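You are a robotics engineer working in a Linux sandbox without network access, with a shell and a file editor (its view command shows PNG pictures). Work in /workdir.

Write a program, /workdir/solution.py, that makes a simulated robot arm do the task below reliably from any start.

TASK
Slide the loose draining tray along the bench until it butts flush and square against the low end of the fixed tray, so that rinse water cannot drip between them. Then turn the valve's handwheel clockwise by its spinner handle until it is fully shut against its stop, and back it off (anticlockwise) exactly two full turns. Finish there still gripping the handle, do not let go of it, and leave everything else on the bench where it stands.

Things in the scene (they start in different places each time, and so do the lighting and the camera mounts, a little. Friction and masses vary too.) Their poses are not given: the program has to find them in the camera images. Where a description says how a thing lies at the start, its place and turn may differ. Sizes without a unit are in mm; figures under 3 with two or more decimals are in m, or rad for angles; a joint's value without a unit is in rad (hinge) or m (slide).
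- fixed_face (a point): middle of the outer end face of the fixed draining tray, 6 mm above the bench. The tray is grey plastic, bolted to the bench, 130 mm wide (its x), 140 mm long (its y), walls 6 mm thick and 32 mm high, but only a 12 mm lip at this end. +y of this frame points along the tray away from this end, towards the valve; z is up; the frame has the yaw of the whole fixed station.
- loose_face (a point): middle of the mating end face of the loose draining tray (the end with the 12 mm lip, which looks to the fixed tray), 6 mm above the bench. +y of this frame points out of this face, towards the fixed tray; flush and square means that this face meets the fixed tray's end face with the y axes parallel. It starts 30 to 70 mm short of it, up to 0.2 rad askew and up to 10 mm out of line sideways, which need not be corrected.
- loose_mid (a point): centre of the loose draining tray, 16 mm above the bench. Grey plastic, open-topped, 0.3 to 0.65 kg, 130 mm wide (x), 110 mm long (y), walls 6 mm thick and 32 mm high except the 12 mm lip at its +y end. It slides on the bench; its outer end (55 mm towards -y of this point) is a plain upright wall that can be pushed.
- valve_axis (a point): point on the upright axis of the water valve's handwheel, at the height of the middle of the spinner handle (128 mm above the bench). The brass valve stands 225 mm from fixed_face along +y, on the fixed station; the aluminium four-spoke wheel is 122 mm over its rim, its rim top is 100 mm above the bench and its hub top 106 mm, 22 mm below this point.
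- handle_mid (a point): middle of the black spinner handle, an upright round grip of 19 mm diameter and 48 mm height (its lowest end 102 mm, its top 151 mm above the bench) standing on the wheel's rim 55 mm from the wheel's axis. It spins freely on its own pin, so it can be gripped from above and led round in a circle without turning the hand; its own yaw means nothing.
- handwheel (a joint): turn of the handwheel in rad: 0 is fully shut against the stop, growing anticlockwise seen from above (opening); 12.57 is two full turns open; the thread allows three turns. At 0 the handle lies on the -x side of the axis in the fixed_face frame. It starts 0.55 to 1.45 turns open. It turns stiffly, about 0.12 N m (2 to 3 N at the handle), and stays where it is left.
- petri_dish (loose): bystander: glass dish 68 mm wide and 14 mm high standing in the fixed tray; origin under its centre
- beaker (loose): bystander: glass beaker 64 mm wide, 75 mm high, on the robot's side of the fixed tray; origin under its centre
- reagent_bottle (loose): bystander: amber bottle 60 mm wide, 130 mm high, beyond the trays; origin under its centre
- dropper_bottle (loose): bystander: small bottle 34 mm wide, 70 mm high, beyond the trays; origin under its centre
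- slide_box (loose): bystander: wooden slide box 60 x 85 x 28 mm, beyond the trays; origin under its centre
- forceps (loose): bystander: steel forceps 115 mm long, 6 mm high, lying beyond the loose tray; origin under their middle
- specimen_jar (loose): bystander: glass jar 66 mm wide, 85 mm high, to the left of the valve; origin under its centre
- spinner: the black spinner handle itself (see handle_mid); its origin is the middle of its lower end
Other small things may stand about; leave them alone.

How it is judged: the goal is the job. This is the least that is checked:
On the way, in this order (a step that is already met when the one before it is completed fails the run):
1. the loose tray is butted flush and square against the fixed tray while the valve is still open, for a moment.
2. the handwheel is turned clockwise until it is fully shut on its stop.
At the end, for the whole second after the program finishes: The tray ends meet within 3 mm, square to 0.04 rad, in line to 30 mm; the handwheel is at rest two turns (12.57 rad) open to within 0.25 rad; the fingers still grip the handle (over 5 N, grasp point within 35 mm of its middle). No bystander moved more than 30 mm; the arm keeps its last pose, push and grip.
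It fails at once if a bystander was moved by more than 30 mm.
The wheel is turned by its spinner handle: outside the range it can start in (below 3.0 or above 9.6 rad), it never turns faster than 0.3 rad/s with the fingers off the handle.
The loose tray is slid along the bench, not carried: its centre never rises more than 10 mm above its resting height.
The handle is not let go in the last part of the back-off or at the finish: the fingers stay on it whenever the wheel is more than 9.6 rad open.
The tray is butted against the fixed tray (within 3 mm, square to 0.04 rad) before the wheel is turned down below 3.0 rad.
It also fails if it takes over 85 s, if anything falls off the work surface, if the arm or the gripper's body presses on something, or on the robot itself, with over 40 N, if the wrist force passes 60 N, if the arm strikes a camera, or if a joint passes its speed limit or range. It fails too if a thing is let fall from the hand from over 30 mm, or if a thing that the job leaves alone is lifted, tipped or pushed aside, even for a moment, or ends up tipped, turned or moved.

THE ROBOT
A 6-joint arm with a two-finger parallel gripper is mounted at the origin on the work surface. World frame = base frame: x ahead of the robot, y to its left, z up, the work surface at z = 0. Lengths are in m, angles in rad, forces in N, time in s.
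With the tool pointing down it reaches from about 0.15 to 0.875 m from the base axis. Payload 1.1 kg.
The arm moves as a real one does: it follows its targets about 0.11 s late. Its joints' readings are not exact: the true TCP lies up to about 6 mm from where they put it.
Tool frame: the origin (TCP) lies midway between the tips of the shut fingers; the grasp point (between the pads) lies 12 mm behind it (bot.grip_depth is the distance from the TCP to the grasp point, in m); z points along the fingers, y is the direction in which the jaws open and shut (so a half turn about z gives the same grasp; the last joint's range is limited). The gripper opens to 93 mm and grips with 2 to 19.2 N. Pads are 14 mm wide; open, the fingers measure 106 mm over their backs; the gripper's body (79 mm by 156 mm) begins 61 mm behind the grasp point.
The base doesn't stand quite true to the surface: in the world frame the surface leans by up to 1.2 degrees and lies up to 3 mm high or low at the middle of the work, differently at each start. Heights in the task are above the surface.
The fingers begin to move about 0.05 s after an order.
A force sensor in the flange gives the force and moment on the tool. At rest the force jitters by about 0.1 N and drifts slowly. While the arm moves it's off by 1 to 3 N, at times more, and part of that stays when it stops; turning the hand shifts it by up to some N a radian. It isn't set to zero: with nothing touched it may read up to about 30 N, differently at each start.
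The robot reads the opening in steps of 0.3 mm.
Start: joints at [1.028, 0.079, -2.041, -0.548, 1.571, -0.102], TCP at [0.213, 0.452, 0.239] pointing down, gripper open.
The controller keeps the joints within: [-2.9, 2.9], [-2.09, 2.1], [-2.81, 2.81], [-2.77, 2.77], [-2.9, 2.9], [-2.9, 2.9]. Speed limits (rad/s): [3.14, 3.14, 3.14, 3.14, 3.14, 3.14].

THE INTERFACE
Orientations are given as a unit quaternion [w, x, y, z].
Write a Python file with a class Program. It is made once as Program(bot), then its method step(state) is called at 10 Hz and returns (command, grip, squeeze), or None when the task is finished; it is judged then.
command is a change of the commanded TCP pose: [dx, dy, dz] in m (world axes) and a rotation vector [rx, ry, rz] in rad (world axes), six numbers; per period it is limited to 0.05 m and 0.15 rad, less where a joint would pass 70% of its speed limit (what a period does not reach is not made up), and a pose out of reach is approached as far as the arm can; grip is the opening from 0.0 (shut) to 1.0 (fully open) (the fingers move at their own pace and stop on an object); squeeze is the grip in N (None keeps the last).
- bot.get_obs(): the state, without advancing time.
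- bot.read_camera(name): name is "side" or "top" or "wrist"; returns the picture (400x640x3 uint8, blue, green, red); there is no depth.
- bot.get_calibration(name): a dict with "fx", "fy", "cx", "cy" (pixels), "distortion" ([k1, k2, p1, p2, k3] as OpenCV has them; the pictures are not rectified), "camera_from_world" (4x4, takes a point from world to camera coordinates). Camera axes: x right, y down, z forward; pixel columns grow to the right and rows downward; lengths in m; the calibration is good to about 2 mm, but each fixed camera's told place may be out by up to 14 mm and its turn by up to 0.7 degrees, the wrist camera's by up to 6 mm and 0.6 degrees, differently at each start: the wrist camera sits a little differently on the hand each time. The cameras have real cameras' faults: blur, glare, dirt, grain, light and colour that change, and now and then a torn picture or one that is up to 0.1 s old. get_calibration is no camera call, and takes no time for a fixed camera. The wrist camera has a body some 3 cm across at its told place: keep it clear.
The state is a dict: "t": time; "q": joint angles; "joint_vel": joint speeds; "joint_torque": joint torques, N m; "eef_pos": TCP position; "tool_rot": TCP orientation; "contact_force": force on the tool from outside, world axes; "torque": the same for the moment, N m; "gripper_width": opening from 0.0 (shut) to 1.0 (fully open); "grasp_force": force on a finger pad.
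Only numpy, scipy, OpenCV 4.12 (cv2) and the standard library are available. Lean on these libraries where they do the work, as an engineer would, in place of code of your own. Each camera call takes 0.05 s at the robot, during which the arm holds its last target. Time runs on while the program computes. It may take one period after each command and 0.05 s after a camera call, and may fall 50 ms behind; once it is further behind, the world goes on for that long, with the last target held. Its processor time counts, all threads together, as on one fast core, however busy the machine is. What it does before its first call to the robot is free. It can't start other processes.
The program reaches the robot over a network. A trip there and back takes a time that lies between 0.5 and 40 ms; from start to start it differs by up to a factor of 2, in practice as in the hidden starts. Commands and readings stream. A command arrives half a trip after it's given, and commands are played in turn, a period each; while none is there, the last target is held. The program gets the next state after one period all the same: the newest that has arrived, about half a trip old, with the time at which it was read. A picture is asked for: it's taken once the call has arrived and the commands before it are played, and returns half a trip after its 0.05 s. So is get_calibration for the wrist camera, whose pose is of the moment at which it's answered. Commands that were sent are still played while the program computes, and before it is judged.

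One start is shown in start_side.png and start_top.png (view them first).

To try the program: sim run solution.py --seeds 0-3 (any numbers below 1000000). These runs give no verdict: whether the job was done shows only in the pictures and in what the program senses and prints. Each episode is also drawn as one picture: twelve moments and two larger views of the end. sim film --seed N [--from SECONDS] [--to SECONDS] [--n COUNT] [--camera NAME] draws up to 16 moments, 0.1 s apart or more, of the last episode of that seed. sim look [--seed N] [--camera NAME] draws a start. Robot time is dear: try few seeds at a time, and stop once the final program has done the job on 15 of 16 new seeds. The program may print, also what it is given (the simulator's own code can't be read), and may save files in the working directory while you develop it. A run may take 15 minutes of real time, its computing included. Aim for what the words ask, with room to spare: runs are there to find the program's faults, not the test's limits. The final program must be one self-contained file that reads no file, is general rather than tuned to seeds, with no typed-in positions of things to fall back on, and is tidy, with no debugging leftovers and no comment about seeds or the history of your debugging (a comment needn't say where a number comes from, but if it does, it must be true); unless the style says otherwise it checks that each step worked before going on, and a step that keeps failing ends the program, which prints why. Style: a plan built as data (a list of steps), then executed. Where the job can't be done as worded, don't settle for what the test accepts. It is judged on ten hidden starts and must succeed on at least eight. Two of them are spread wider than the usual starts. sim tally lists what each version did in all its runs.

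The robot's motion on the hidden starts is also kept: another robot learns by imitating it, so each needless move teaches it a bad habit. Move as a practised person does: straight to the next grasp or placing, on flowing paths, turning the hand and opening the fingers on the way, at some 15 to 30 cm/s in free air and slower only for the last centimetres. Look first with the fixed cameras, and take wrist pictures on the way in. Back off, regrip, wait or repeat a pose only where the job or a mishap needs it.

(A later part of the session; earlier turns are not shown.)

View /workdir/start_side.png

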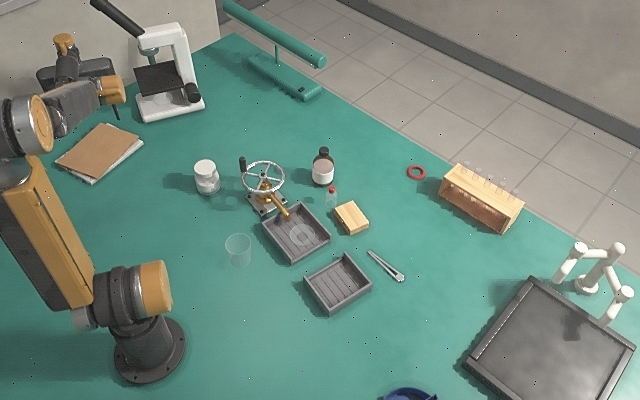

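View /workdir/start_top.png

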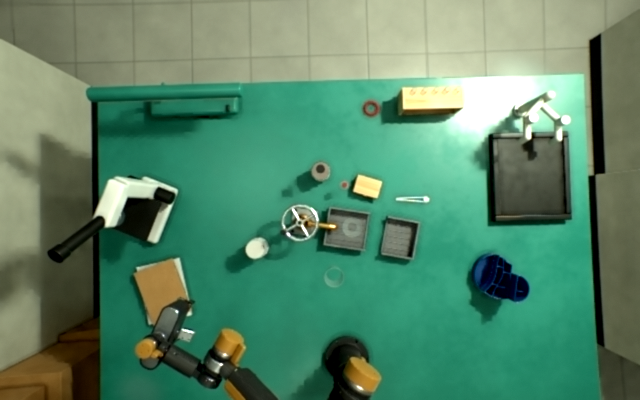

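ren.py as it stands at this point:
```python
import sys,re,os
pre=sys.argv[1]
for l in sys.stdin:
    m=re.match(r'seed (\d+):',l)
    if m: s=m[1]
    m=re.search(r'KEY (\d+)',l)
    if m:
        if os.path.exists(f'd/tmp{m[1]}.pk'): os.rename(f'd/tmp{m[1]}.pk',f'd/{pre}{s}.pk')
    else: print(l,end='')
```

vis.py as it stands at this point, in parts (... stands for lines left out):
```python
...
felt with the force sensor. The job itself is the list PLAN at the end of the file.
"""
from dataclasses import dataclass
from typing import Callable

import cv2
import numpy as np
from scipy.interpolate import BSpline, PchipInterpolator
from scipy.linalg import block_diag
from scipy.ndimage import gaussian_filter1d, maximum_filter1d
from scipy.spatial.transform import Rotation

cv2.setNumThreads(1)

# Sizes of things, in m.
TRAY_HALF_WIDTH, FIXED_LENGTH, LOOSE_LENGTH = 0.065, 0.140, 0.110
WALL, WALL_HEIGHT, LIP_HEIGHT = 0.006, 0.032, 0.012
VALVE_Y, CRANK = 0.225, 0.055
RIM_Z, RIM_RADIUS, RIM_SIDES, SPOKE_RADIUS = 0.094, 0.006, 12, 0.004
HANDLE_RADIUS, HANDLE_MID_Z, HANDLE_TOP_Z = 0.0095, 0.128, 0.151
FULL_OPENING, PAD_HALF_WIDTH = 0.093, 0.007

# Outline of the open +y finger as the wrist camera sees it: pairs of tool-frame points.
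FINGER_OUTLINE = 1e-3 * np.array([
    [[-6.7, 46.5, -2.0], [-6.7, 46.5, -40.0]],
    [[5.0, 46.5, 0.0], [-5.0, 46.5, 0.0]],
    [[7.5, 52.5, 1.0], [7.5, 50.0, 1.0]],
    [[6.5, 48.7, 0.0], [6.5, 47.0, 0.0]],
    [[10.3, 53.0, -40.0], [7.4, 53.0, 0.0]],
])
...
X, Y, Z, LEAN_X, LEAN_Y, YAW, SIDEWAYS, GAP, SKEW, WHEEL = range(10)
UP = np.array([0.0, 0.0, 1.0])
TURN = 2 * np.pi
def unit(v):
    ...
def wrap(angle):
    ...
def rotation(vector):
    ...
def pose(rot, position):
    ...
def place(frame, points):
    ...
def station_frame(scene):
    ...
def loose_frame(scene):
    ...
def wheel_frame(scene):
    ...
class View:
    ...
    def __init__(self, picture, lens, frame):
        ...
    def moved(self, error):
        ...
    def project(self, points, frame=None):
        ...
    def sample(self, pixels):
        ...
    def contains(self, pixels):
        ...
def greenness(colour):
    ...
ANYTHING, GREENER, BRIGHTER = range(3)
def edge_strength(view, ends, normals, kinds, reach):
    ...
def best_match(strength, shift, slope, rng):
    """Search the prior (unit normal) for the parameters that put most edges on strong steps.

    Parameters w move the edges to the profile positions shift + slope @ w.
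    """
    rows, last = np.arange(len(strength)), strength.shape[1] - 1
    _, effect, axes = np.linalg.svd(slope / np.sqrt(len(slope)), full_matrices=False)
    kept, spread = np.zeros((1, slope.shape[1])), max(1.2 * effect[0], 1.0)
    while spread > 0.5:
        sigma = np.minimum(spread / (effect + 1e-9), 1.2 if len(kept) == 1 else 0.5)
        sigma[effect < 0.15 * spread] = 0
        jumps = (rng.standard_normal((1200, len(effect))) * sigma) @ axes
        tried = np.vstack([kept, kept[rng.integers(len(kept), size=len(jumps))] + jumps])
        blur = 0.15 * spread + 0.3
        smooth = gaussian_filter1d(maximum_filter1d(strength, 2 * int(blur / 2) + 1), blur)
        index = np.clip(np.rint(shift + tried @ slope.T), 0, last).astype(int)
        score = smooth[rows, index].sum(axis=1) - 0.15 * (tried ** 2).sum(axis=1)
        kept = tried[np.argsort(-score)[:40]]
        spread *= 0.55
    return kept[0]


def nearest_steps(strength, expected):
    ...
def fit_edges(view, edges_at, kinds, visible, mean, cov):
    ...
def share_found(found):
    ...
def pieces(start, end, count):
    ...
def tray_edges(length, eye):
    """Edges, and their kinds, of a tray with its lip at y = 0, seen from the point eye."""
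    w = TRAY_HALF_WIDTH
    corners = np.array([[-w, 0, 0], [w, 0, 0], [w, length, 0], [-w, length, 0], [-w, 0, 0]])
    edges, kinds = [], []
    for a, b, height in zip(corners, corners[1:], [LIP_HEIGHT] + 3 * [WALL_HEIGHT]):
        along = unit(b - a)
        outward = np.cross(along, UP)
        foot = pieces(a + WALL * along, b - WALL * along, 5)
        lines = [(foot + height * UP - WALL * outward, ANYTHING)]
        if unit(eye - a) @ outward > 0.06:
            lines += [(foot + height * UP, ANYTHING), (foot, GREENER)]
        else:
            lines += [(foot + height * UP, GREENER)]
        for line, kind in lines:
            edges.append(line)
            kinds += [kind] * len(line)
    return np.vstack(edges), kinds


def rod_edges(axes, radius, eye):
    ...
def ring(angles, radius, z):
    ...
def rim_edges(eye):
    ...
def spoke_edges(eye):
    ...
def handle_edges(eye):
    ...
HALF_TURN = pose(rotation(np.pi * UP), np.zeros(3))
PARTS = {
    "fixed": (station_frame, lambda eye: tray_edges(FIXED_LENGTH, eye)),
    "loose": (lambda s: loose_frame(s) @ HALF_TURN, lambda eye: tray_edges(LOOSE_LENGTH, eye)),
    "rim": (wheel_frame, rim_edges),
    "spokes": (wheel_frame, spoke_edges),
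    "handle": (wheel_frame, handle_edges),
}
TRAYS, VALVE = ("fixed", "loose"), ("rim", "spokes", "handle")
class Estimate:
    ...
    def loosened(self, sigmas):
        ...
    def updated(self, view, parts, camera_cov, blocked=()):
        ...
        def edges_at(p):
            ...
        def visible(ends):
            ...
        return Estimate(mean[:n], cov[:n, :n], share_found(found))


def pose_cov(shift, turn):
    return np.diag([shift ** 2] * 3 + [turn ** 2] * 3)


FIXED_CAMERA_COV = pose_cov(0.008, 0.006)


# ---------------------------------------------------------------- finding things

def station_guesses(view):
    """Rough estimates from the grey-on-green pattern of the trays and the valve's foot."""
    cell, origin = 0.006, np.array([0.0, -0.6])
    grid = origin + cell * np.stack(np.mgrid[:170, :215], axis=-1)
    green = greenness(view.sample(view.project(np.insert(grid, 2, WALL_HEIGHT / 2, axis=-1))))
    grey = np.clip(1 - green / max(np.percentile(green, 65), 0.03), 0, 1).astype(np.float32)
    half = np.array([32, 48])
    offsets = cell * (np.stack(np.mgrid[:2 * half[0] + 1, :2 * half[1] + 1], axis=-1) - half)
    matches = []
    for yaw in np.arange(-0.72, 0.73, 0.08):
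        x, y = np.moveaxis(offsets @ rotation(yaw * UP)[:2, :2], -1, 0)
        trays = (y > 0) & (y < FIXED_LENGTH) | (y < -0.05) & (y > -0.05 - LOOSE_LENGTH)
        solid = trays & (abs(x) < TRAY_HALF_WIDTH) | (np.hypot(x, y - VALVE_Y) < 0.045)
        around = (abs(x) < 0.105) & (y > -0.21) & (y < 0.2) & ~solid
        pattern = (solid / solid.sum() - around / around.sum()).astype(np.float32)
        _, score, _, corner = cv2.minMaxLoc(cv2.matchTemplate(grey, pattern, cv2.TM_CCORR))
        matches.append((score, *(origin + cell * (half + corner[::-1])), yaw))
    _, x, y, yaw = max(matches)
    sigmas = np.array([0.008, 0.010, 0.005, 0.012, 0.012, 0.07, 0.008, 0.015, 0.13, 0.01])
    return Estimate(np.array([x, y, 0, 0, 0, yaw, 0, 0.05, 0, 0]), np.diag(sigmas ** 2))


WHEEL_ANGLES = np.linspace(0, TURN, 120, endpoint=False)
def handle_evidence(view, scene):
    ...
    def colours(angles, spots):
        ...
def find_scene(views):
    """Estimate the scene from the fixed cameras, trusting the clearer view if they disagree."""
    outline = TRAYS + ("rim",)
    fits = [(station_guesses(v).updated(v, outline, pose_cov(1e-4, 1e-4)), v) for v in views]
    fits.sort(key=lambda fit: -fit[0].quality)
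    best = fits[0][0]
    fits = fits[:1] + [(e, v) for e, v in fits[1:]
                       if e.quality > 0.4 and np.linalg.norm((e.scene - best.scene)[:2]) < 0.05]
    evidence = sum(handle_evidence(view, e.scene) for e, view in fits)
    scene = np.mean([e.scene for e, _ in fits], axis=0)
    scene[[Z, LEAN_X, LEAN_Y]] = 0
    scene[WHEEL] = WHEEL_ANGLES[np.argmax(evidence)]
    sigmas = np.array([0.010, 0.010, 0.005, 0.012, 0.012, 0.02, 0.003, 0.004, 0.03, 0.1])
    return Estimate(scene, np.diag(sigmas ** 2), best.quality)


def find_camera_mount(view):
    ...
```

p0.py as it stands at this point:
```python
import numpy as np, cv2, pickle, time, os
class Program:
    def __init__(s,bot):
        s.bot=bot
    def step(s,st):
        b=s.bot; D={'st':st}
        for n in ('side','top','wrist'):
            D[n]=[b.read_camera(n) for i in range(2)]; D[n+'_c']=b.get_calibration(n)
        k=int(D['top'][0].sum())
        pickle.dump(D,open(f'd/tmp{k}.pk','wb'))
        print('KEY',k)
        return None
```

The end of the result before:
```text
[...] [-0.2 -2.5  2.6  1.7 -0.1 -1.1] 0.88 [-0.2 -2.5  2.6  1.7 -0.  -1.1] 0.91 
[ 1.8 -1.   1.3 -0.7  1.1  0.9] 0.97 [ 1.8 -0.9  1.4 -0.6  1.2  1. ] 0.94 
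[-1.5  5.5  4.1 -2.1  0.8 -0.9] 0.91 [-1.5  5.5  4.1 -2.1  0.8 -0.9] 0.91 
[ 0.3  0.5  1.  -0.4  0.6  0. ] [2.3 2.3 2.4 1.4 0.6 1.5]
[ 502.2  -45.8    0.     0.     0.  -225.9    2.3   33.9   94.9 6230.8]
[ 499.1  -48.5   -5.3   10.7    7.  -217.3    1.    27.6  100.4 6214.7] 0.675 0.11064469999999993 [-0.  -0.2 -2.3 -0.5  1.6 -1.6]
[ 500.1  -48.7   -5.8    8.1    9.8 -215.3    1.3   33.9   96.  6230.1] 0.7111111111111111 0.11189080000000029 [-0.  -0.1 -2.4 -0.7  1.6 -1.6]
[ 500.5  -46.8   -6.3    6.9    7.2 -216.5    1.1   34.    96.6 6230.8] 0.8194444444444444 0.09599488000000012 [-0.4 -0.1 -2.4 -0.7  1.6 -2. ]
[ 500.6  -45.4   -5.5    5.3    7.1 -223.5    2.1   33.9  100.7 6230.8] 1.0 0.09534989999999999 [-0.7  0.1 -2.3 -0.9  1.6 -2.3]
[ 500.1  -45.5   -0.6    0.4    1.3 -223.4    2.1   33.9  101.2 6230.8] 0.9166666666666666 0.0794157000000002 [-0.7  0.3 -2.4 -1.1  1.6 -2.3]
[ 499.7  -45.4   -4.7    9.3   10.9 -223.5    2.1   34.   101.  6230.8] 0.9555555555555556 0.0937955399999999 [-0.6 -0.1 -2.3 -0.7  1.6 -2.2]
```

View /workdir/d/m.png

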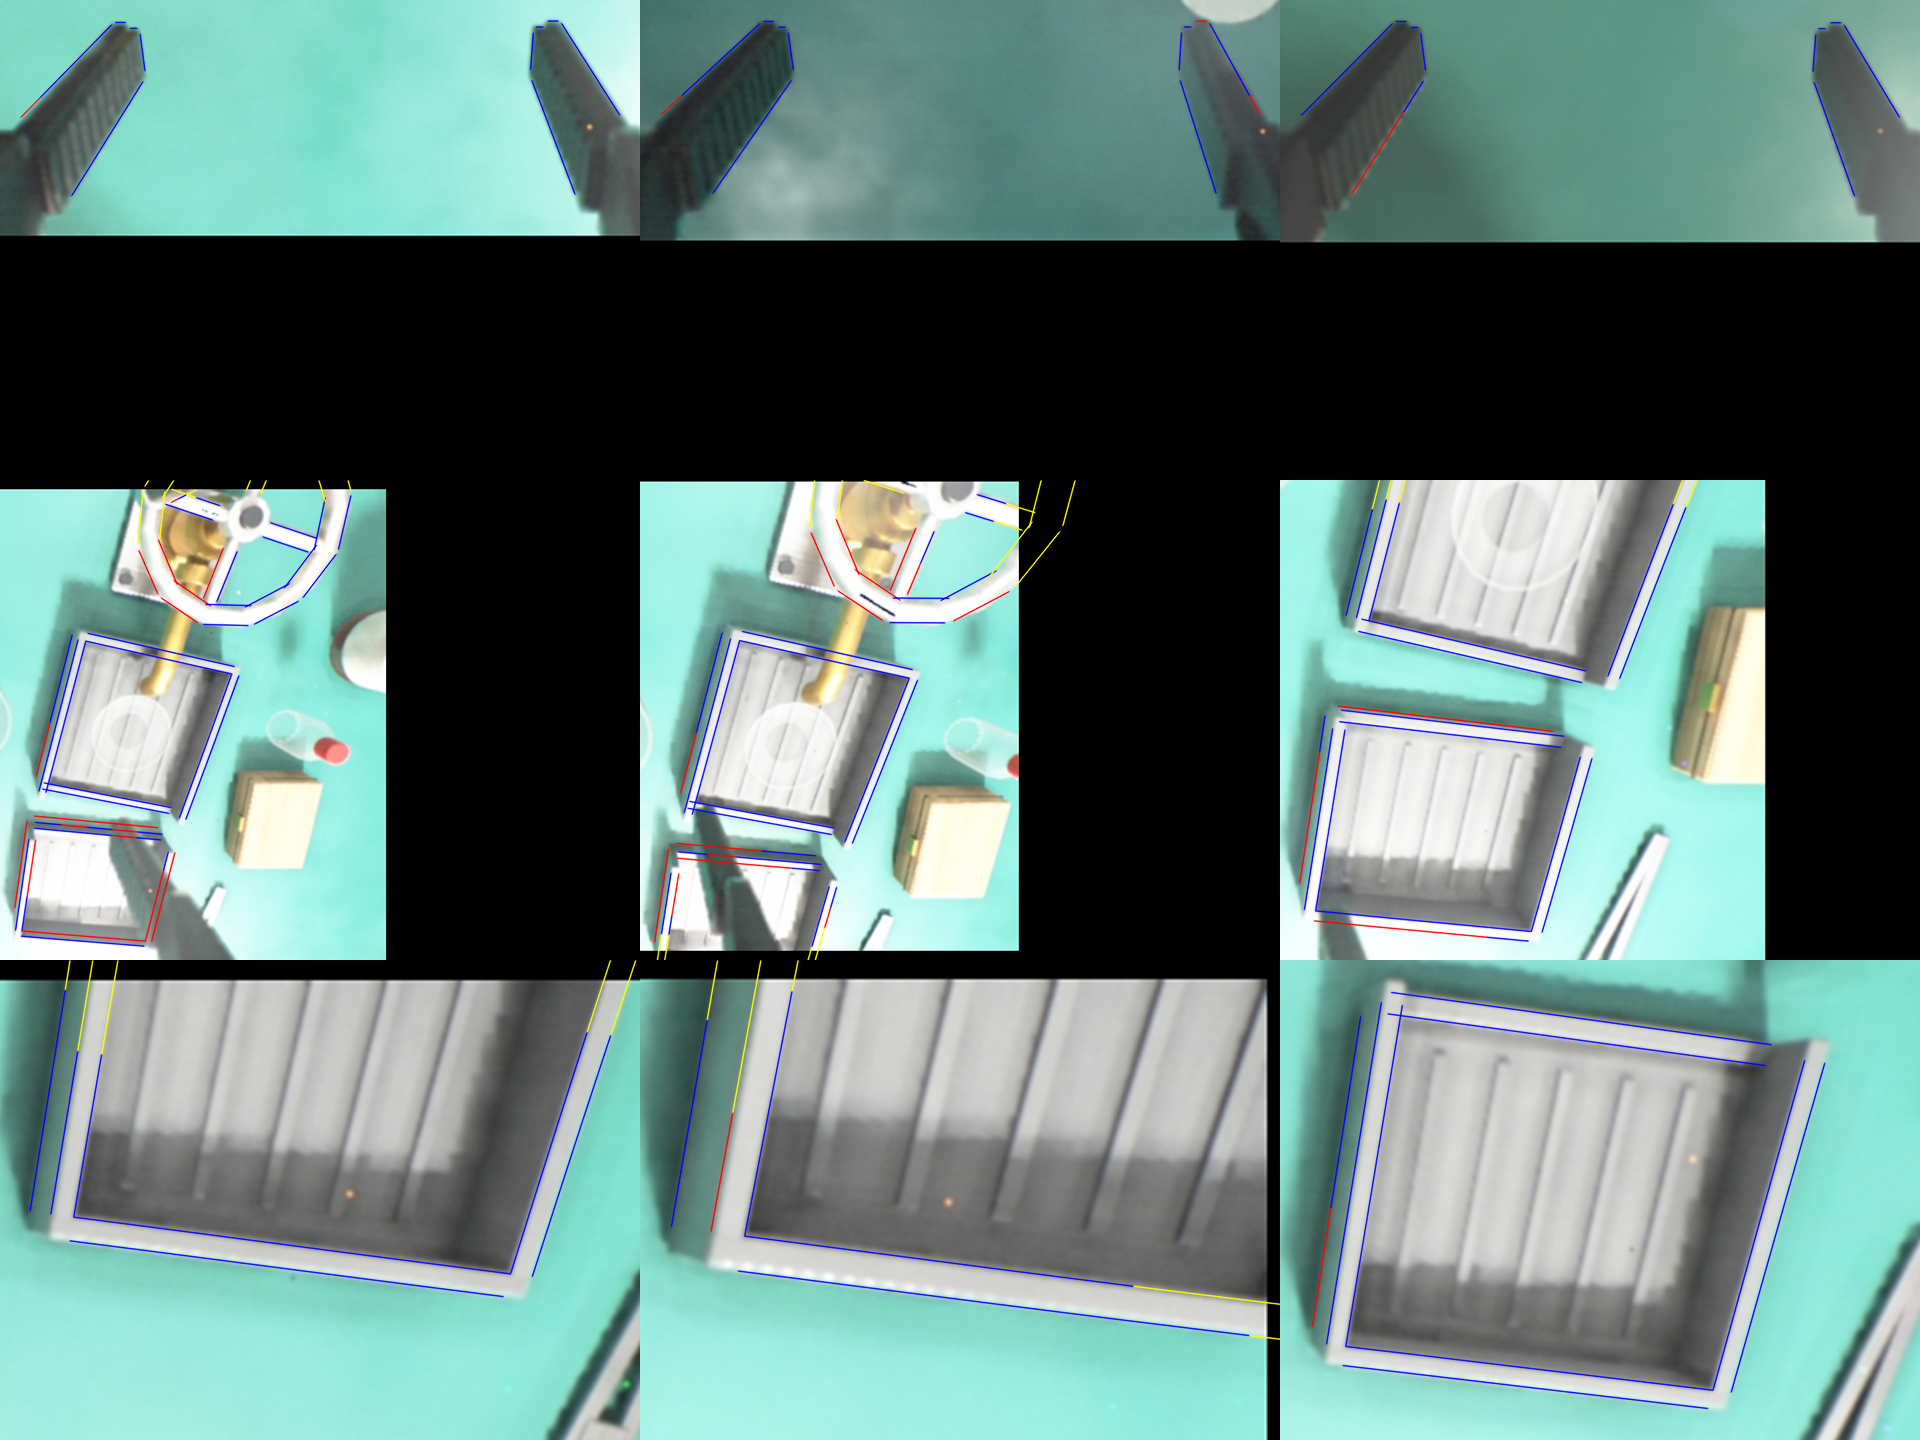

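```bash
cd /workdir; python3 - <<'E'
s=open('vis.py').read()
s=s.replace("(foot + height * UP, ANYTHING), (foot, GREENER)]","(foot + height * UP, ANYTHING), (foot, ANYTHING)]")
s=s.replace("FIXED_CAMERA_COV = pose_cov(0.008, 0.006)\n\n\n","").replace("station_guesses","guess_scene").replace("Rough estimates","A rough estimate")
s=s.replace("(1200, len","(800, len").replace("BSpline, PchipInterpolator","BSpline").replace("0.094, 0.006, 12,","0.094, 0.006, 16,")
s+='''

# ---------------------------------------------------------------- the arm

PERIOD = 0.1
CRUISE_SPEED, ACCELERATION = 0.28, 0.5
PICTURE_AGE, PICTURE_AGE_SIGMA = 0.02, 0.04


class Arm:
    """Keeps the commanded pose and a record of the readings. The hand always points down;
    its yaw is zero with the jaws opening along world x and the camera on the +y side."""

    def __init__(self, state):
        self.record = [state]
        self.target = np.array(state["eef_pos"], float)
        tool_x = self.frame_at(state["t"])[:3, 0]
        self.yaw = np.arctan2(-tool_x[0], tool_x[1])
        self.opening, self.squeeze = FULL_OPENING, None
        self.force_zero = np.zeros(3)

    def note(self, state):
        if state["t"] > self.state["t"]:
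            self.record = self.record[-9:] + [state]

    @property
    def state(self):
        return self.record[-1]

    @property
    def position(self):
        return np.asarray(self.state["eef_pos"])

    @property
    def force(self):
        return self.state["contact_force"] - self.force_zero

    def zero_force(self):
        self.force_zero = np.mean([s["contact_force"] for s in self.record[-3:]], axis=0)

    def frame_at(self, t):
        """The tool's pose at a recent time."""
        times = [s["t"] for s in self.record]
        weights = [np.interp(t, times, row) for row in np.eye(len(times))]
        turns = Rotation.from_quat([np.roll(s["tool_rot"], -1) for s in self.record])
        return pose(turns.mean(weights).as_matrix(), np.dot(weights, [s["eef_pos"] for s in self.record]))

    def command(self, target, yaw=None):
        yaw = self.yaw if yaw is None else yaw
        change = np.r_[target - self.target, 0, 0, yaw - self.yaw]
        self.target, self.yaw = np.array(target), yaw
        return change, self.opening / FULL_OPENING, self.squeeze

    def finger_polygons(self, view, tool):
        """Where the fingers hide the scene in a wrist picture."""
        inner = self.state["gripper_width"] * FULL_OPENING / 2
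        corners = np.array([[x * half_x, y, z] for x in (-1, 1)
                            for half_x, thick, z in ((0.010, 0.009, 0.003), (0.018, 0.020, -0.075))
                            for y in (inner - 0.003, inner + thick)])
        return [cv2.convexHull(view.project(place(tool, corners * [1, side, 1])).astype(np.float32))
                for side in (-1, 1)]


class Flight:
    """A smooth move along a spline. route() gives its control points and the final yaw, and is
    asked again every period, so that the path bends to what the pictures show on the way."""

    def __init__(self, arm, route, end_speed=0.0):
        self.arm, self.route, self.start_yaw = arm, route, arm.yaw
        points, self.end_yaw = route()
        self.points = np.vstack([arm.target, points])
        count = len(self.points)
        self.basis = BSpline(np.r_[0, 0, np.linspace(0, 1, count - 1), 1, 1], np.eye(count), 2)
        self.schedule = self._schedule(end_speed)
        self.ticks = 0

    def _schedule(self, end_speed):
        """The spline's parameter at each period, within the speed and acceleration limits."""
        u = np.linspace(0, 1, 300)
        path, d1, d2 = (self.basis(u, order) @ self.points for order in range(3))
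        lengths = np.linalg.norm(np.diff(path, axis=0), axis=1)
        s = np.r_[0, np.cumsum(lengths)]
        radius = np.linalg.norm(d1, axis=1) ** 3 / (np.linalg.norm(np.cross(d1, d2), axis=1) + 1e-12)
        limit = np.clip(ACCELERATION * radius, 0.03 ** 2, CRUISE_SPEED ** 2)
        limit[[0, -1]] = 0, end_speed ** 2
        speed = np.sqrt((limit + 2 * ACCELERATION * abs(s - s[:, None])).min(axis=1))
        t = np.r_[0, np.cumsum(2 * lengths / (speed[1:] + speed[:-1] + 1e-9))]
        return np.interp(np.linspace(0, t[-1], int(t[-1] / PERIOD) + 2)[1:], t, u)

    @property
    def done(self):
        return self.ticks == len(self.schedule)

    def fly(self, until=lambda: False):
        """Go on along the path; the hand finishes turning by half time."""
        while not (self.done or until()):
            points, yaw = self.route()
            self.points[1:] += 0.6 * (points - self.points[1:])
            self.end_yaw += 0.6 * (yaw - self.end_yaw)
            target = self.basis(self.schedule[self.ticks]) @ self.points
            self.ticks += 1
            turned = ease(2 * self.ticks / len(self.schedule))
            yield self.arm.command(target, self.start_yaw + turned * (self.end_yaw - self.start_yaw))


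def ease(share):
    return 0.5 - 0.5 * np.cos(np.pi * np.clip(share, 0, 1))


def next_speed(speed, remaining, top, final, acceleration):
    """Speed for the next period: rising to top, and down to final when nothing remains."""
    step = acceleration * PERIOD
    braking = np.sqrt(step ** 2 / 4 + final ** 2 + 2 * acceleration * max(remaining, 0)) - step / 2
    return min(speed + step, top, max(braking, final))


# ---------------------------------------------------------------- the job

GOOD_FIT = 0.5                                    # share of the model's edges found in a picture
FLIGHT_Z = 0.205                                  # clears the handle and the bottles
PUSH_Z, PUSH_OPENING, PUSH_RUN_UP = 0.015, 0.062, 0.012
BUTTED_Y = -LOOSE_LENGTH - PAD_HALF_WIDTH         # the TCP's station y when the trays meet
BUTT_FORCE, STOP_FORCE, JAM_FORCE = 14.0, 9.0, 25.0
GRIP_OPENING, GRIP_FORCE = 0.060, 18.0
CRANK_SPEED, CRANK_CREEP, CRANK_ACCELERATION = 2.8, 0.3, 5.0


class Job:
    """The actions (generators of commands) and checks (returning a complaint or None) of PLAN."""

    def __init__(self, bot, state):
        self.bot, self.arm = bot, Arm(state)
        self.estimate = self.wrist_lens = self.mount = self.flight = None
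        self.mount_quality = 0.0
        self.seen = self.felt = False
        self.hub = None        # frame of the circle that the TCP follows; x points to "shut"
        self.angle = 0.0       # commanded angle on that circle, whole turns included
        self.shut_angle = 0.0

    def in_station(self, point):
        return place(np.linalg.inv(station_frame(self.estimate.scene)), point)

    # Looking

    def survey(self):
        views = []
        for name in ("side", "top"):
            lens = self.bot.get_calibration(name)
            views.append(View(self.bot.read_camera(name), lens, np.linalg.inv(lens["camera_from_world"])))
        self.wrist_lens = self.bot.get_calibration("wrist")
        told = np.linalg.inv(self.wrist_lens["camera_from_world"] @ self.arm.frame_at(self.arm.state["t"]))
        self.mount, self.mount_quality = find_camera_mount(
            View(self.bot.read_camera("wrist"), self.wrist_lens, told))
        self.estimate = find_scene(views)
        yield from ()

    def check_survey(self):
        if self.estimate.quality < GOOD_FIT:
            return "the fixed cameras do not show the trays and the valve"
        if self.mount_quality < GOOD_FIT:
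            return "the wrist camera does not show the fingers"

    def glance(self, parts):
        """Refine the estimate with one wrist picture; False if the model does not fit it."""
        self.arm.note(self.bot.get_obs())
        moment = self.arm.state["t"] - PICTURE_AGE
        picture = self.bot.read_camera("wrist")
        self.arm.note(self.bot.get_obs())
        before, tool, after = (self.arm.frame_at(moment + k * PICTURE_AGE_SIGMA) for k in (-0.5, 0, 0.5))
        view = View(picture, self.wrist_lens, tool @ self.mount)
        # The picture's age is uncertain, and with it the camera's pose along its path.
        drift = np.r_[((after - before) @ self.mount)[:3, 3],
                      Rotation.from_matrix(after[:3, :3] @ before[:3, :3].T).as_rotvec()]
        result = self.estimate.updated(view, parts, pose_cov(0.001, 0.002) + np.outer(drift, drift),
                                       self.arm.finger_polygons(view, tool))
        if result.quality >= GOOD_FIT:
            self.estimate = result
        return result.quality >= GOOD_FIT

    def look_in_passing(self, parts, where):
        """Fly on until where(x, y, z) holds in the station frame, and look; retake bad pictures."""
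        yield from self.flight.fly(until=lambda: where(*self.in_station(self.arm.position)))
        for _ in range(3):
            if self.glance(parts):
                return True
            ticks = self.flight.ticks
            yield from self.flight.fly(until=lambda: self.flight.ticks > ticks)
        return False

    def allow_for_drift(self):
        """The joint readings' error changes from place to place, so older views count for less."""
        self.estimate = self.estimate.loosened({X: 0.002, Y: 0.002, Z: 0.001})

    # The tray

    def route_behind_tray(self, via_joint):
        scene = self.estimate.scene
        x, y, _ = self.in_station(place(loose_frame(scene), [0, -LOOSE_LENGTH, 0]))
        y -= PAD_HALF_WIDTH + abs(np.tan(scene[SKEW])) * (PUSH_OPENING / 2 + WALL)
        points = [[0, 0.10, FLIGHT_Z]] * via_joint + [
            [x, y - PUSH_RUN_UP - 0.005, FLIGHT_Z - 0.02],
            [x, y - PUSH_RUN_UP - 0.005, 0.06],
            [x, y - PUSH_RUN_UP - 0.003, PUSH_Z],
            [x, y - 0.003, PUSH_Z]]
        return place(station_frame(scene), points), scene[YAW]

    def fly_to_tray(self):
        from_afar = bool(self.in_station(self.arm.position)[1] > 0.15)
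        self.flight = Flight(self.arm, lambda: self.route_behind_tray(from_afar), end_speed=0.05)
        self.seen = yield from self.look_in_passing(TRAYS, lambda x, y, z: y < 0.02)
        self.arm.opening = PUSH_OPENING
        self.allow_for_drift()
        self.seen |= yield from self.look_in_passing(TRAYS, lambda x, y, z: z < 0.14)

    def check_trays_seen(self):
        if not self.seen:
            return "the wrist camera does not show the trays"

    def push_tray(self):
        """Push with both fingers, steering the tray's tail into line, until it butts."""
        yield from self.flight.fly()
        self.arm.zero_force()
        station = station_frame(self.estimate.scene)
        start_x, start_y, _ = self.in_station(self.arm.target)
        y, speed, give, self.felt = start_y, 0.04, 0.0, False
        while y < BUTTED_Y + 0.02:
            side_force, force, _ = self.arm.force @ station[:3, :3]
            remaining = BUTTED_Y - 0.003 - y
            if -force > (BUTT_FORCE if remaining < 0 else JAM_FORCE):
                self.felt = abs(self.in_station(self.arm.position)[1] - BUTTED_Y) < 0.01
                break
            if -force > BUTT_FORCE / 2:
                give += 1e-4 * side_force      # lets the tray pivot square instead of wedging
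                remaining = 0
            speed = next_speed(speed, remaining, 0.10, 0.015, 0.3)
            y += speed * PERIOD
            x = np.interp(y, [start_y, BUTTED_Y], [start_x, self.estimate.scene[SIDEWAYS]])
            yield self.arm.command(place(station, [x + give, y, PUSH_Z]))
        gap = max(BUTTED_Y - self.in_station(self.arm.position)[1], 0)
        self.estimate = self.estimate.loosened({SIDEWAYS: 0.005, GAP: 0.002, SKEW: 0.03})
        self.estimate.scene[[GAP, SKEW]] = gap, 0

    def route_to_handle(self, start):
        scene = self.estimate.scene
        x, y, _ = self.in_station(place(wheel_frame(scene), [CRANK, 0, 0]))
        points = [start + [0, -0.010, 0.006], start + [0, -0.008, 0.05],
                  [start[0], start[1] + 0.04, FLIGHT_Z],
                  [x, y - 0.06, FLIGHT_Z], [x, y, FLIGHT_Z], [x, y, HANDLE_TOP_Z],
                  [x, y, HANDLE_MID_Z + 0.003 - self.bot.grip_depth]]
        return place(station_frame(scene), points), scene[YAW]

    def leave_tray(self):
        """Set off for the handle, inspecting the joint while passing over it."""
        start = self.in_station(self.arm.target)
        self.flight = Flight(self.arm, lambda: self.route_to_handle(start))
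        self.seen = yield from self.look_in_passing(TRAYS, lambda x, y, z: y > -0.05)

    def check_joint(self):
        sideways, gap, skew = self.estimate.scene[[SIDEWAYS, GAP, SKEW]]
        if not (self.seen or self.felt):
            return "the trays were neither felt nor seen to meet"
        if self.seen and (gap > 0.002 or abs(skew) > 0.025 or abs(sideways) > 0.027):
            return f"gap {gap * 1e3:.1f} mm, skew {skew:.3f} rad, {sideways * 1e3:.0f} mm out of line"

    # The valve

    def fly_to_handle(self):
        self.allow_for_drift()
        self.seen = yield from self.look_in_passing(VALVE + ("fixed",), lambda x, y, z: y > VALVE_Y - 0.09)
        self.arm.opening = GRIP_OPENING
        self.allow_for_drift()
        self.seen |= yield from self.look_in_passing(VALVE, lambda x, y, z: z < FLIGHT_Z - 0.007)

    def check_handle_seen(self):
        if not self.seen:
            return "the wrist camera does not show the handwheel"

    def grip_handle(self):
        yield from self.flight.fly()
        self.arm.opening, self.arm.squeeze = 0.0, GRIP_FORCE
        for _ in range(20):
            if self.arm.state["gripper_width"] * FULL_OPENING > 2 * HANDLE_RADIUS + 0.01:
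                self.arm.zero_force()
            if self.arm.state["grasp_force"] > 0.6 * GRIP_FORCE:
                break
            yield self.arm.command(self.arm.target)
        # The wheel starts about half a turn to a turn and a half open; in doubt, assume less.
        self.angle = 2.92 + (self.estimate.scene[WHEEL] - 2.92) % TURN
        axes = (station_frame(self.estimate.scene) @ HALF_TURN)[:3, :3]
        self.hub = pose(axes, self.arm.target - axes @ ring(self.angle, CRANK, 0))

    def check_grip(self):
        width = self.arm.state["gripper_width"] * FULL_OPENING
        if self.arm.state["grasp_force"] < 6 or abs(width - 2 * HANDLE_RADIUS) > 0.004:
            return f"the fingers do not hold the handle (opening {width * 1e3:.1f} mm)"

    def wheel_angle(self):
        x, y, _ = place(np.linalg.inv(self.hub), self.arm.position)
        return self.angle + wrap(np.arctan2(y, x) - self.angle)

    def handle_forces(self):
        """The handle's own axes (outward, anticlockwise, up) and the force on the hand along them."""
        axes = self.hub[:3, :3] @ rotation(self.wheel_angle() * UP)
        return axes, self.arm.force @ axes

    def crank(self, step):
        """Lead the handle on by step rad, shifting the circle to relieve any binding."""
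        axes, force = self.handle_forces()
        binding = (force - np.clip(force, -1.5, 1.5)) * [1, 0, 0.5]
        self.hub[:3, 3] += axes @ np.clip(4e-5 * binding, -0.0006, 0.0006)
        self.angle += step
        return self.arm.command(place(self.hub, ring(self.angle, CRANK, 0)))

    def shut_valve(self):
        """Turn clockwise, creeping where the stop is expected, until it is felt."""
        speed, self.felt = 0.0, False
        while self.angle > -0.3:
            force = self.handle_forces()[1]
            if force[1] > STOP_FORCE and self.wheel_angle() < 0.15:
                self.felt, self.shut_angle = True, self.wheel_angle()
                return
            if np.linalg.norm(force) > JAM_FORCE or self.check_grip():
                return
            speed = next_speed(speed, self.angle - 0.05, CRANK_SPEED, CRANK_CREEP, CRANK_ACCELERATION)
            yield self.crank(-speed * PERIOD)
        self.angle += TURN      # no stop here, so the wheel is a turn further open

    def check_shut(self):
        if not self.felt:
            return self.check_grip() or "the wheel's stop was not felt"

    def back_off(self):
        goal, speed = self.shut_angle + 2 * TURN, 0.0
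        while goal - self.angle > 1e-3:
            if np.linalg.norm(self.arm.force) > JAM_FORCE or self.check_grip():
                break
            speed = next_speed(speed, goal - self.angle, CRANK_SPEED, 0.0, CRANK_ACCELERATION)
            yield self.crank(min(speed * PERIOD, goal - self.angle))
        for _ in range(3):
            yield self.crank(0.0)

    def check_backed_off(self):
        turns = (self.wheel_angle() - self.shut_angle) / TURN
        if abs(turns - 2) > 0.02:
            return self.check_grip() or f"the wheel stuck {turns:.2f} turns open"
        return self.check_grip()


# ---------------------------------------------------------------- the plan

@dataclass(frozen=True)
class Step:
    name: str
    actions: tuple
    check: Callable
    tries: int = 3


PLAN = [
    Step("find the trays and the valve", (Job.survey,), Job.check_survey),
    Step("fly to the loose tray", (Job.fly_to_tray,), Job.check_trays_seen),
    Step("butt the tray", (Job.push_tray, Job.leave_tray), Job.check_joint, tries=1),
    Step("fly to the handle", (Job.fly_to_handle,), Job.check_handle_seen, tries=1),
    Step("grip the handle", (Job.grip_handle,), Job.check_grip, tries=1),
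    Step("shut the valve", (Job.shut_valve,), Job.check_shut),
    Step("back off two turns", (Job.back_off,), Job.check_backed_off),
]


def execute(plan, job):
    for step in plan:
        for _ in range(step.tries):
            for action in step.actions:
                yield from action(job)
            complaint = step.check(job)
            if not complaint:
                break
            print(f"{step.name}: {complaint}")
        else:
            return


class Program:
    def __init__(self, bot):
        self.job = Job(bot, bot.get_obs())
        self.commands = execute(PLAN, self.job)

    def step(self, state):
        self.job.arm.note(state)
        return next(self.commands, None)
'''
open('solution.py','w').write(s)
E
cat > tail.py <<'E'

# ---- development logging
import pickle as _pk, time as _tm
_LOG=dict(steps=[],fits=[],upd=[])
_fe=fit_edges
def fit_edges(view,edges_at,kinds,visible,mean,cov):
    r=_fe(view,edges_at,kinds,visible,mean,cov)
    _LOG['fits'].append((view.raw,edges_at(r[0]),r[2],r[0],mean,cov,view.frame,view.lens)); return r
_vi=View.__init__
def _v(s,p,*a): _vi(s,p,*a); s.raw=p
View.__init__=_v
_gl=Job.glance
np.set_printoptions(precision=1,suppress=True,linewidth=220)
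def _g(s,parts):
    t=s.arm.state['t']; r=_gl(s,parts); f=_LOG['fits'][-1]
    w,v=np.linalg.eigh(f[5][10:13,10:13]); vel=(s.arm.frame_at(t)-s.arm.frame_at(t-.05))[:3,3]/.05
    _LOG['upd'].append((len(_LOG['fits'])-1,parts,t,list(s.arm.record),s.mount))
    print(f't={t:.1f}',parts[0],(s.in_station(s.arm.position)*1e3).round(),f'q={share_found(f[2]):.2f}',f[3][:10]*1e3,'cam',f[3][10:13]*1e3,f'dt={f[3][10:13]@vel/(vel@vel+1e-9):.3f}'); return r
Job.glance=_g
_P=Program
class Program(_P):
    def step(s,st):
        r=_P.step(s,st); j=s.job
        g=s.commands.gi_yieldfrom; name=getattr(g,'__name__','end')
        _LOG['steps'].append(dict(st,name=name,target=j.arm.target.copy(),F=j.arm.force,scene=j.estimate.scene.copy(),sp=j.in_station(j.arm.position),stg=j.in_station(j.arm.target),Fs=j.arm.force@station_frame(j.estimate.scene)[:3,:3],
            **({} if j.hub is None else dict(ang=j.angle,wa=j.wheel_angle(),Fh=j.handle_forces()[1],hub=j.hub[:3,3].copy()))))
        if r is None:
            k=int(_LOG['fits'][0][0].sum()); _pk.dump(_LOG,open(f'd/tmp{k}.pk','wb')); print('KEY',k)
            if j.hub is not None: print(f'END shut={j.shut_angle:.3f} final={j.wheel_angle():.3f} grip={st["grasp_force"]:.1f} w={st["gripper_width"]*93:.1f} F={j.arm.force} mountq={j.mount_quality:.2f}')
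        return r
E
cat > go.sh <<'E'
cat solution.py tail.py $2 > dev.py; sim run dev.py --seeds $1 | python3 ren.py r
E
cat > show.py <<'E'
import sys,pickle,numpy as np,dbg
np.set_printoptions(precision=1,suppress=True,linewidth=200)
L=pickle.load(open(f'd/r{sys.argv[1]}.pk','rb'))
p=None
for s in L['steps']:
    v=0 if p is None else np.linalg.norm(s['eef_pos']-p['eef_pos'])/(s['t']-p['t']); p=s
    if len(sys.argv)>2 and s['name'] not in sys.argv[2:]: continue
    if 'ang' in s: print(f"{s['t']:.2f} {s['name'][:8]} v{v:.2f} {s['ang']:.3f} {s['wa']:.3f}",s['Fh'],s['hub']*1e3,f"{s['grasp_force']:.1f} {s['gripper_width']*93:.1f}")
    else: print(f"{s['t']:.2f} {s['name'][:8]} v{v:.2f}",s['stg']*1e3,s['sp']*1e3,s['Fs'],f"{s['torque'][2]:.2f} {s['grasp_force']:.1f} {s['gripper_width']*93:.1f}")
dbg.sheet([dbg.draw(f,(640,480)) for f in L['fits'][2:]],3)
E
sh go.sh 0; python3 show.py 0
```

View /workdir/d/m.png

```text
seed 0: ran (8.21 s)
  peaks (forces smoothed over 0.04 s; joint_speed as a share of its limit): {'wrist_N': 18.74, 'joint_speed': 0.25}
  printed:
    t=2.7 fixed [  5. -15. 201.] q=0.75 [ 499.2  -41.7   -3.1    7.9    2.2 -214.     1.    33.1   97.8 6230.8] cam [ 0.7 -4.  -0.2] dt=0.015
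    t=3.7 fixed [  10. -166.  116.] q=1.00 [ 500.4  -47.1   -3.1    8.8    3.3 -214.2    1.1   33.2   95.6 6230.8] cam [-0.3 -1.  -5.3] dt=0.035
    t=6.8 fixed [-13. -17. 196.] q=0.91 [ 500.2  -47.    -3.5   10.9    4.6 -213.8    0.8    2.5   -0.7 6230.8] cam [0.4 7.9 4. ] dt=0.037
    butt the tray: gap 2.5 mm, skew -0.001 rad, 1 mm out of line
seed 0 drawn, picture: /workdir/pics/film_19_0.png
1 run
0.00 fly_to_t v0.00 [-389.3  416.3  237.9] [-393.7  419.9  238.3] [  3.2  11.7 -17.9] -0.11 0.0 93.0
0.31 fly_to_t v0.00 [-384.8  412.7  237.5] [-393.6  419.9  238.5] [  2.8  11.5 -18. ] -0.11 0.0 93.0
0.41 fly_to_t v0.04 [-376.3  405.7  236.8] [-390.4  418.   239.1] [  2.3  11.4 -17.5] -0.11 0.0 93.0
0.51 fly_to_t v0.06 [-363.4  395.1  235.7] [-385.6  413.9  238.4] [  2.   12.3 -18.4] -0.11 0.0 93.0
0.61 fly_to_t v0.10 [-346.4  381.   234.3] [-377.7  407.3  237.5] [  2.1  12.2 -17.6] -0.12 0.0 93.0
0.71 fly_to_t v0.16 [-326.2  364.   232.5] [-365.7  397.5  236.4] [  1.   11.5 -17.7] -0.11 0.0 93.0
0.81 fly_to_t v0.21 [-305.2  346.1  230.7] [-349.7  384.3  235.1] [  1.4  11.2 -18.2] -0.11 0.0 93.0
0.91 fly_to_t v0.25 [-284.3  328.   228.8] [-330.3  368.2  233.5] [  2.3  11.1 -19.2] -0.10 0.0 93.0
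1.01 fly_to_t v0.27 [-263.5  309.8  227. ] [-309.5  350.6  231.8] [  3.   12.5 -18.8] -0.10 0.0 93.0
1.11 fly_to_t v0.28 [-242.9  291.4  225.1] [-288.5  332.5  230. ] [  2.5  12.7 -18.8] -0.11 0.0 93.0
1.21 fly_to_t v0.28 [-222.4  272.7  223.2] [-267.6  314.3  228.2] [  3.1  13.2 -18.6] -0.11 0.0 93.0
1.31 fly_to_t v0.28 [-202.2  253.9  221.3] [-247.   295.9  226.3] [ -0.1  12.3 -18.7] -0.11 0.0 93.0
1.41 fly_to_t v0.28 [-182.2  234.8  219.4] [-226.5  277.3  224.5] [  1.6  13.3 -18.8] -0.12 0.0 93.0
1.51 fly_to_t v0.28 [-162.4  215.4  217.5] [-206.3  258.5  222.7] [  2.8  12.7 -18.9] -0.09 0.0 93.0
1.61 fly_to_t v0.28 [-143.   195.8  215.6] [-186.2  239.5  221.9] [  1.7  13.3 -17.5] -0.11 0.0 93.0
1.71 fly_to_t v0.28 [-123.9  175.8  213.7] [-166.6  220.   219.8] [  2.4  12.5 -18.2] -0.11 0.0 93.0
1.81 fly_to_t v0.28 [-105.2  155.5  211.7] [-147.8  200.   217.1] [  1.2  12.3 -19.1] -0.11 0.0 93.0
1.91 fly_to_t v0.28 [-87.  134.7 209.7] [-128.7  180.2  215.2] [  2.2  11.4 -18.2] -0.09 0.0 93.0
2.01 fly_to_t v0.28 [-69.4 113.4 207.7] [-109.9  159.9  213.2] [  1.9  11.4 -18. ] -0.10 0.0 93.0
2.11 fly_to_t v0.28 [-52.5  91.5 205.7] [-91.6 139.3 211.3] [  1.3  12.3 -18.2] -0.12 0.0 93.0
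2.21 fly_to_t v0.28 [-36.6  68.9 203.7] [-73.9 118.1 209.3] [ -1.1  11.4 -18.1] -0.09 0.0 93.0
2.31 fly_to_t v0.28 [-22.   45.4 201.6] [-56.9  96.4 207.3] [  1.5  12.8 -16.9] -0.10 0.0 93.0
2.41 fly_to_t v0.28 [ -9.3  20.9 199.5] [-40.9  74.  205.3] [  2.2  12.  -18.7] -0.11 0.0 93.0
2.51 fly_to_t v0.28 [  0.7  -4.8 197.4] [-26.   50.7 203.2] [  0.6  10.6 -19.1] -0.10 0.0 93.0
2.61 fly_to_t v0.28 [  5.9 -29.6 195.4] [-13.   26.4 201.1] [  1.8  11.4 -18.7] -0.10 0.0 93.0
2.71 fly_to_t v0.27 [  8.  -54.1 194.8] [  4.9 -15.1 200.9] [  2.7  13.2 -19.8] -0.11 0.0 93.0
2.87 fly_to_t v0.20 [  8.3 -80.7 190.1] [  7.9 -31.6 199.5] [  1.5  11.4 -18.4] -0.10 0.0 89.6
2.97 fly_to_t v0.18 [   9.2 -107.4  183.6] [  9.  -49.5 197.8] [  1.9  13.1 -17.4] -0.11 0.0 68.4
3.07 fly_to_t v0.25 [  10.1 -131.6  174.5] [  9.2 -74.4 193.5] [  1.5  12.3 -17.9] -0.11 0.0 62.7
3.17 fly_to_t v0.27 [  10.8 -149.7  163.4] [  10.  -100.9  187.6] [  1.1  11.5 -19.2] -0.11 0.0 62.1
3.27 fly_to_t v0.26 [  11.3 -161.4  151. ] [  10.9 -125.6  179.1] [  1.9  11.2 -17. ] -0.10 0.0 62.1
3.37 fly_to_t v0.22 [  11.6 -168.1  137.3] [  11.5 -145.3  168.4] [  1.6   9.4 -18.3] -0.10 0.0 62.1
3.47 fly_to_t v0.18 [  11.7 -170.2  121.7] [  12.  -158.7  156.2] [  0.8  11.7 -18. ] -0.11 0.0 62.1
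3.57 fly_to_t v0.16 [  11.7 -170.2  102.1] [  12.4 -166.7  142.8] [  1.8   9.8 -18. ] -0.10 0.0 62.1
3.67 push_tra v0.16 [  10.7 -168.    77.7] [  10.4 -165.6  115.8] [  1.9  11.5 -18.7] -0.11 0.0 62.1
3.83 push_tra v0.15 [  11.2 -168.9   54.8] [   9.7 -165.5  102.9] [  1.6  11.3 -17.1] -0.11 0.0 62.1
3.93 push_tra v0.17 [  11.4 -168.8   36.8] [  12.6 -167.8   86.7] [  0.4  11.8 -18.9] -0.10 0.0 62.1
4.03 push_tra v0.24 [  11.5 -166.8   23.9] [  12.5 -169.    63.1] [  0.6  11.5 -17.8] -0.10 0.0 62.1
4.13 push_tra v0.20 [  11.6 -162.2   16.9] [  12.1 -169.1   43.1] [  2.5   9.1 -18.6] -0.11 0.0 62.1
4.23 push_tra v0.14 [  11.6 -156.2   15. ] [  11.9 -168.2   28.7] [  2.2   9.9 -18.3] -0.11 0.0 62.1
4.33 push_tra v0.10 [   9.7 -149.2   15. ] [  11.7 -164.3   20.1] [-1.   1.  -0.3] -0.11 0.0 62.1
4.43 push_tra v0.07 [   7.  -139.2   15. ] [  11.7 -158.1   16.7] [-0.5  1.7  0.1] -0.11 0.0 62.1
4.53 push_tra v0.07 [   4.5 -129.7   15. ] [  10.5 -151.5   15.9] [-0.7 -1.7  3.4] 0.03 1.6 62.1
4.63 push_tra v0.10 [   2.8 -123.3   15. ] [   8.1 -142.1   15.5] [-0.4 -0.5  2.5] -0.03 1.1 62.1
4.73 push_tra v0.10 [   1.9 -119.9   15. ] [   5.6 -132.    15.4] [ 0.8 -1.2  2. ] -0.11 1.1 62.1
4.83 push_tra v0.08 [   1.5 -118.4   15. ] [   3.6 -124.7   15.4] [ 0.4 -0.6  1.6] -0.15 1.0 62.1
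4.93 push_tra v0.04 [   1.1 -116.9   15. ] [   2.5 -120.5   15.4] [0.5 0.4 1.8] -0.15 1.0 62.1
5.03 push_tra v0.02 [   1.1 -115.4   15. ] [   1.9 -118.6   15.4] [ 0.4 -1.1  1.9] -0.16 1.1 62.1
5.13 push_tra v0.01 [   1.1 -113.9   15. ] [   1.5 -117.2   15.4] [-0.3 -1.7  2.2] -0.14 1.2 62.1
5.23 push_tra v0.01 [   1.1 -112.4   15. ] [   1.5 -116.7   15.5] [ 1.6 -5.8  0.9] -0.08 3.2 62.1
5.33 push_tra v0.00 [   1.3 -110.9   15. ] [   1.5 -116.7   15.6] [ 2.2 -9.1 -1.3] 0.04 4.9 62.1
5.43 push_tra v0.00 [   1.6 -109.4   15. ] [   1.6 -116.7   15.7] [  2.4 -12.1  -1.4] 0.22 6.6 62.1
5.53 leave_tr v0.00 [   1.6 -111.3   16.4] [   1.6 -116.7   15.8] [  2.8 -15.9  -1.4] 0.38 8.3 62.1
5.63 leave_tr v0.00 [   1.6 -115.5   22.1] [   1.6 -116.7   15.9] [  2.  -17.7  -1.6] 0.46 9.3 62.1
5.73 leave_tr v0.01 [   1.6 -118.2   33.7] [   1.5 -116.6   16.8] [  4.2 -14.9  -2.3] 0.37 7.8 61.8
5.83 leave_tr v0.04 [   1.6 -117.8   49.3] [   1.1 -116.8   20.7] [ 3.2 -6.5 -5. ] 0.07 3.9 61.8
5.93 leave_tr v0.09 [   1.6 -113.9   68.2] [   0.3 -117.3   29.8] [ 1.5 -1.6 -2.7] -0.04 1.6 62.1
6.03 leave_tr v0.14 [   1.6 -107.5   91.4] [   0.1 -116.3   44.2] [0.4 1.7 0.1] -0.11 0.0 62.1
6.13 leave_tr v0.18 [  1.6 -99.4 116.9] [  -0.4 -113.3   62.1] [-1.2  0.3 -0.3] -0.11 0.0 62.1
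6.23 leave_tr v0.22 [  1.5 -92.1 138.6] [  -0.7 -107.5   83.9] [-1.4  0.3  0.1] -0.11 0.0 62.1
6.33 leave_tr v0.26 [  0.8 -82.7 156.5] [  -0.2 -100.1  108.7] [-0.9  0.4  1.2] -0.11 0.0 62.1
6.43 leave_tr v0.24 [ -1.1 -69.6 171.5] [  0.1 -92.4 131.8] [-0.8  1.  -0.2] -0.11 0.0 62.1
6.53 leave_tr v0.21 [ -4.2 -52.2 184.1] [ -0.5 -83.3 150.7] [-1.1 -0.4  0.6] -0.10 0.0 62.1
6.63 leave_tr v0.20 [ -8.8 -29.8 194.1] [ -2.3 -71.1 166.2] [-0.5  1.   0.3] -0.11 0.0 62.1
6.73 leave_tr v0.21 [-14.4  -3.9 200.7] [ -5.1 -54.8 179.2] [-0.2 -0.1  0.8] -0.11 0.0 62.1
6.83 end v0.24 [-14.5  -3.5 201. ] [-12.7 -17.2 195.5] [-1.2  1.5  3.3] -0.11 0.0 62.1
```

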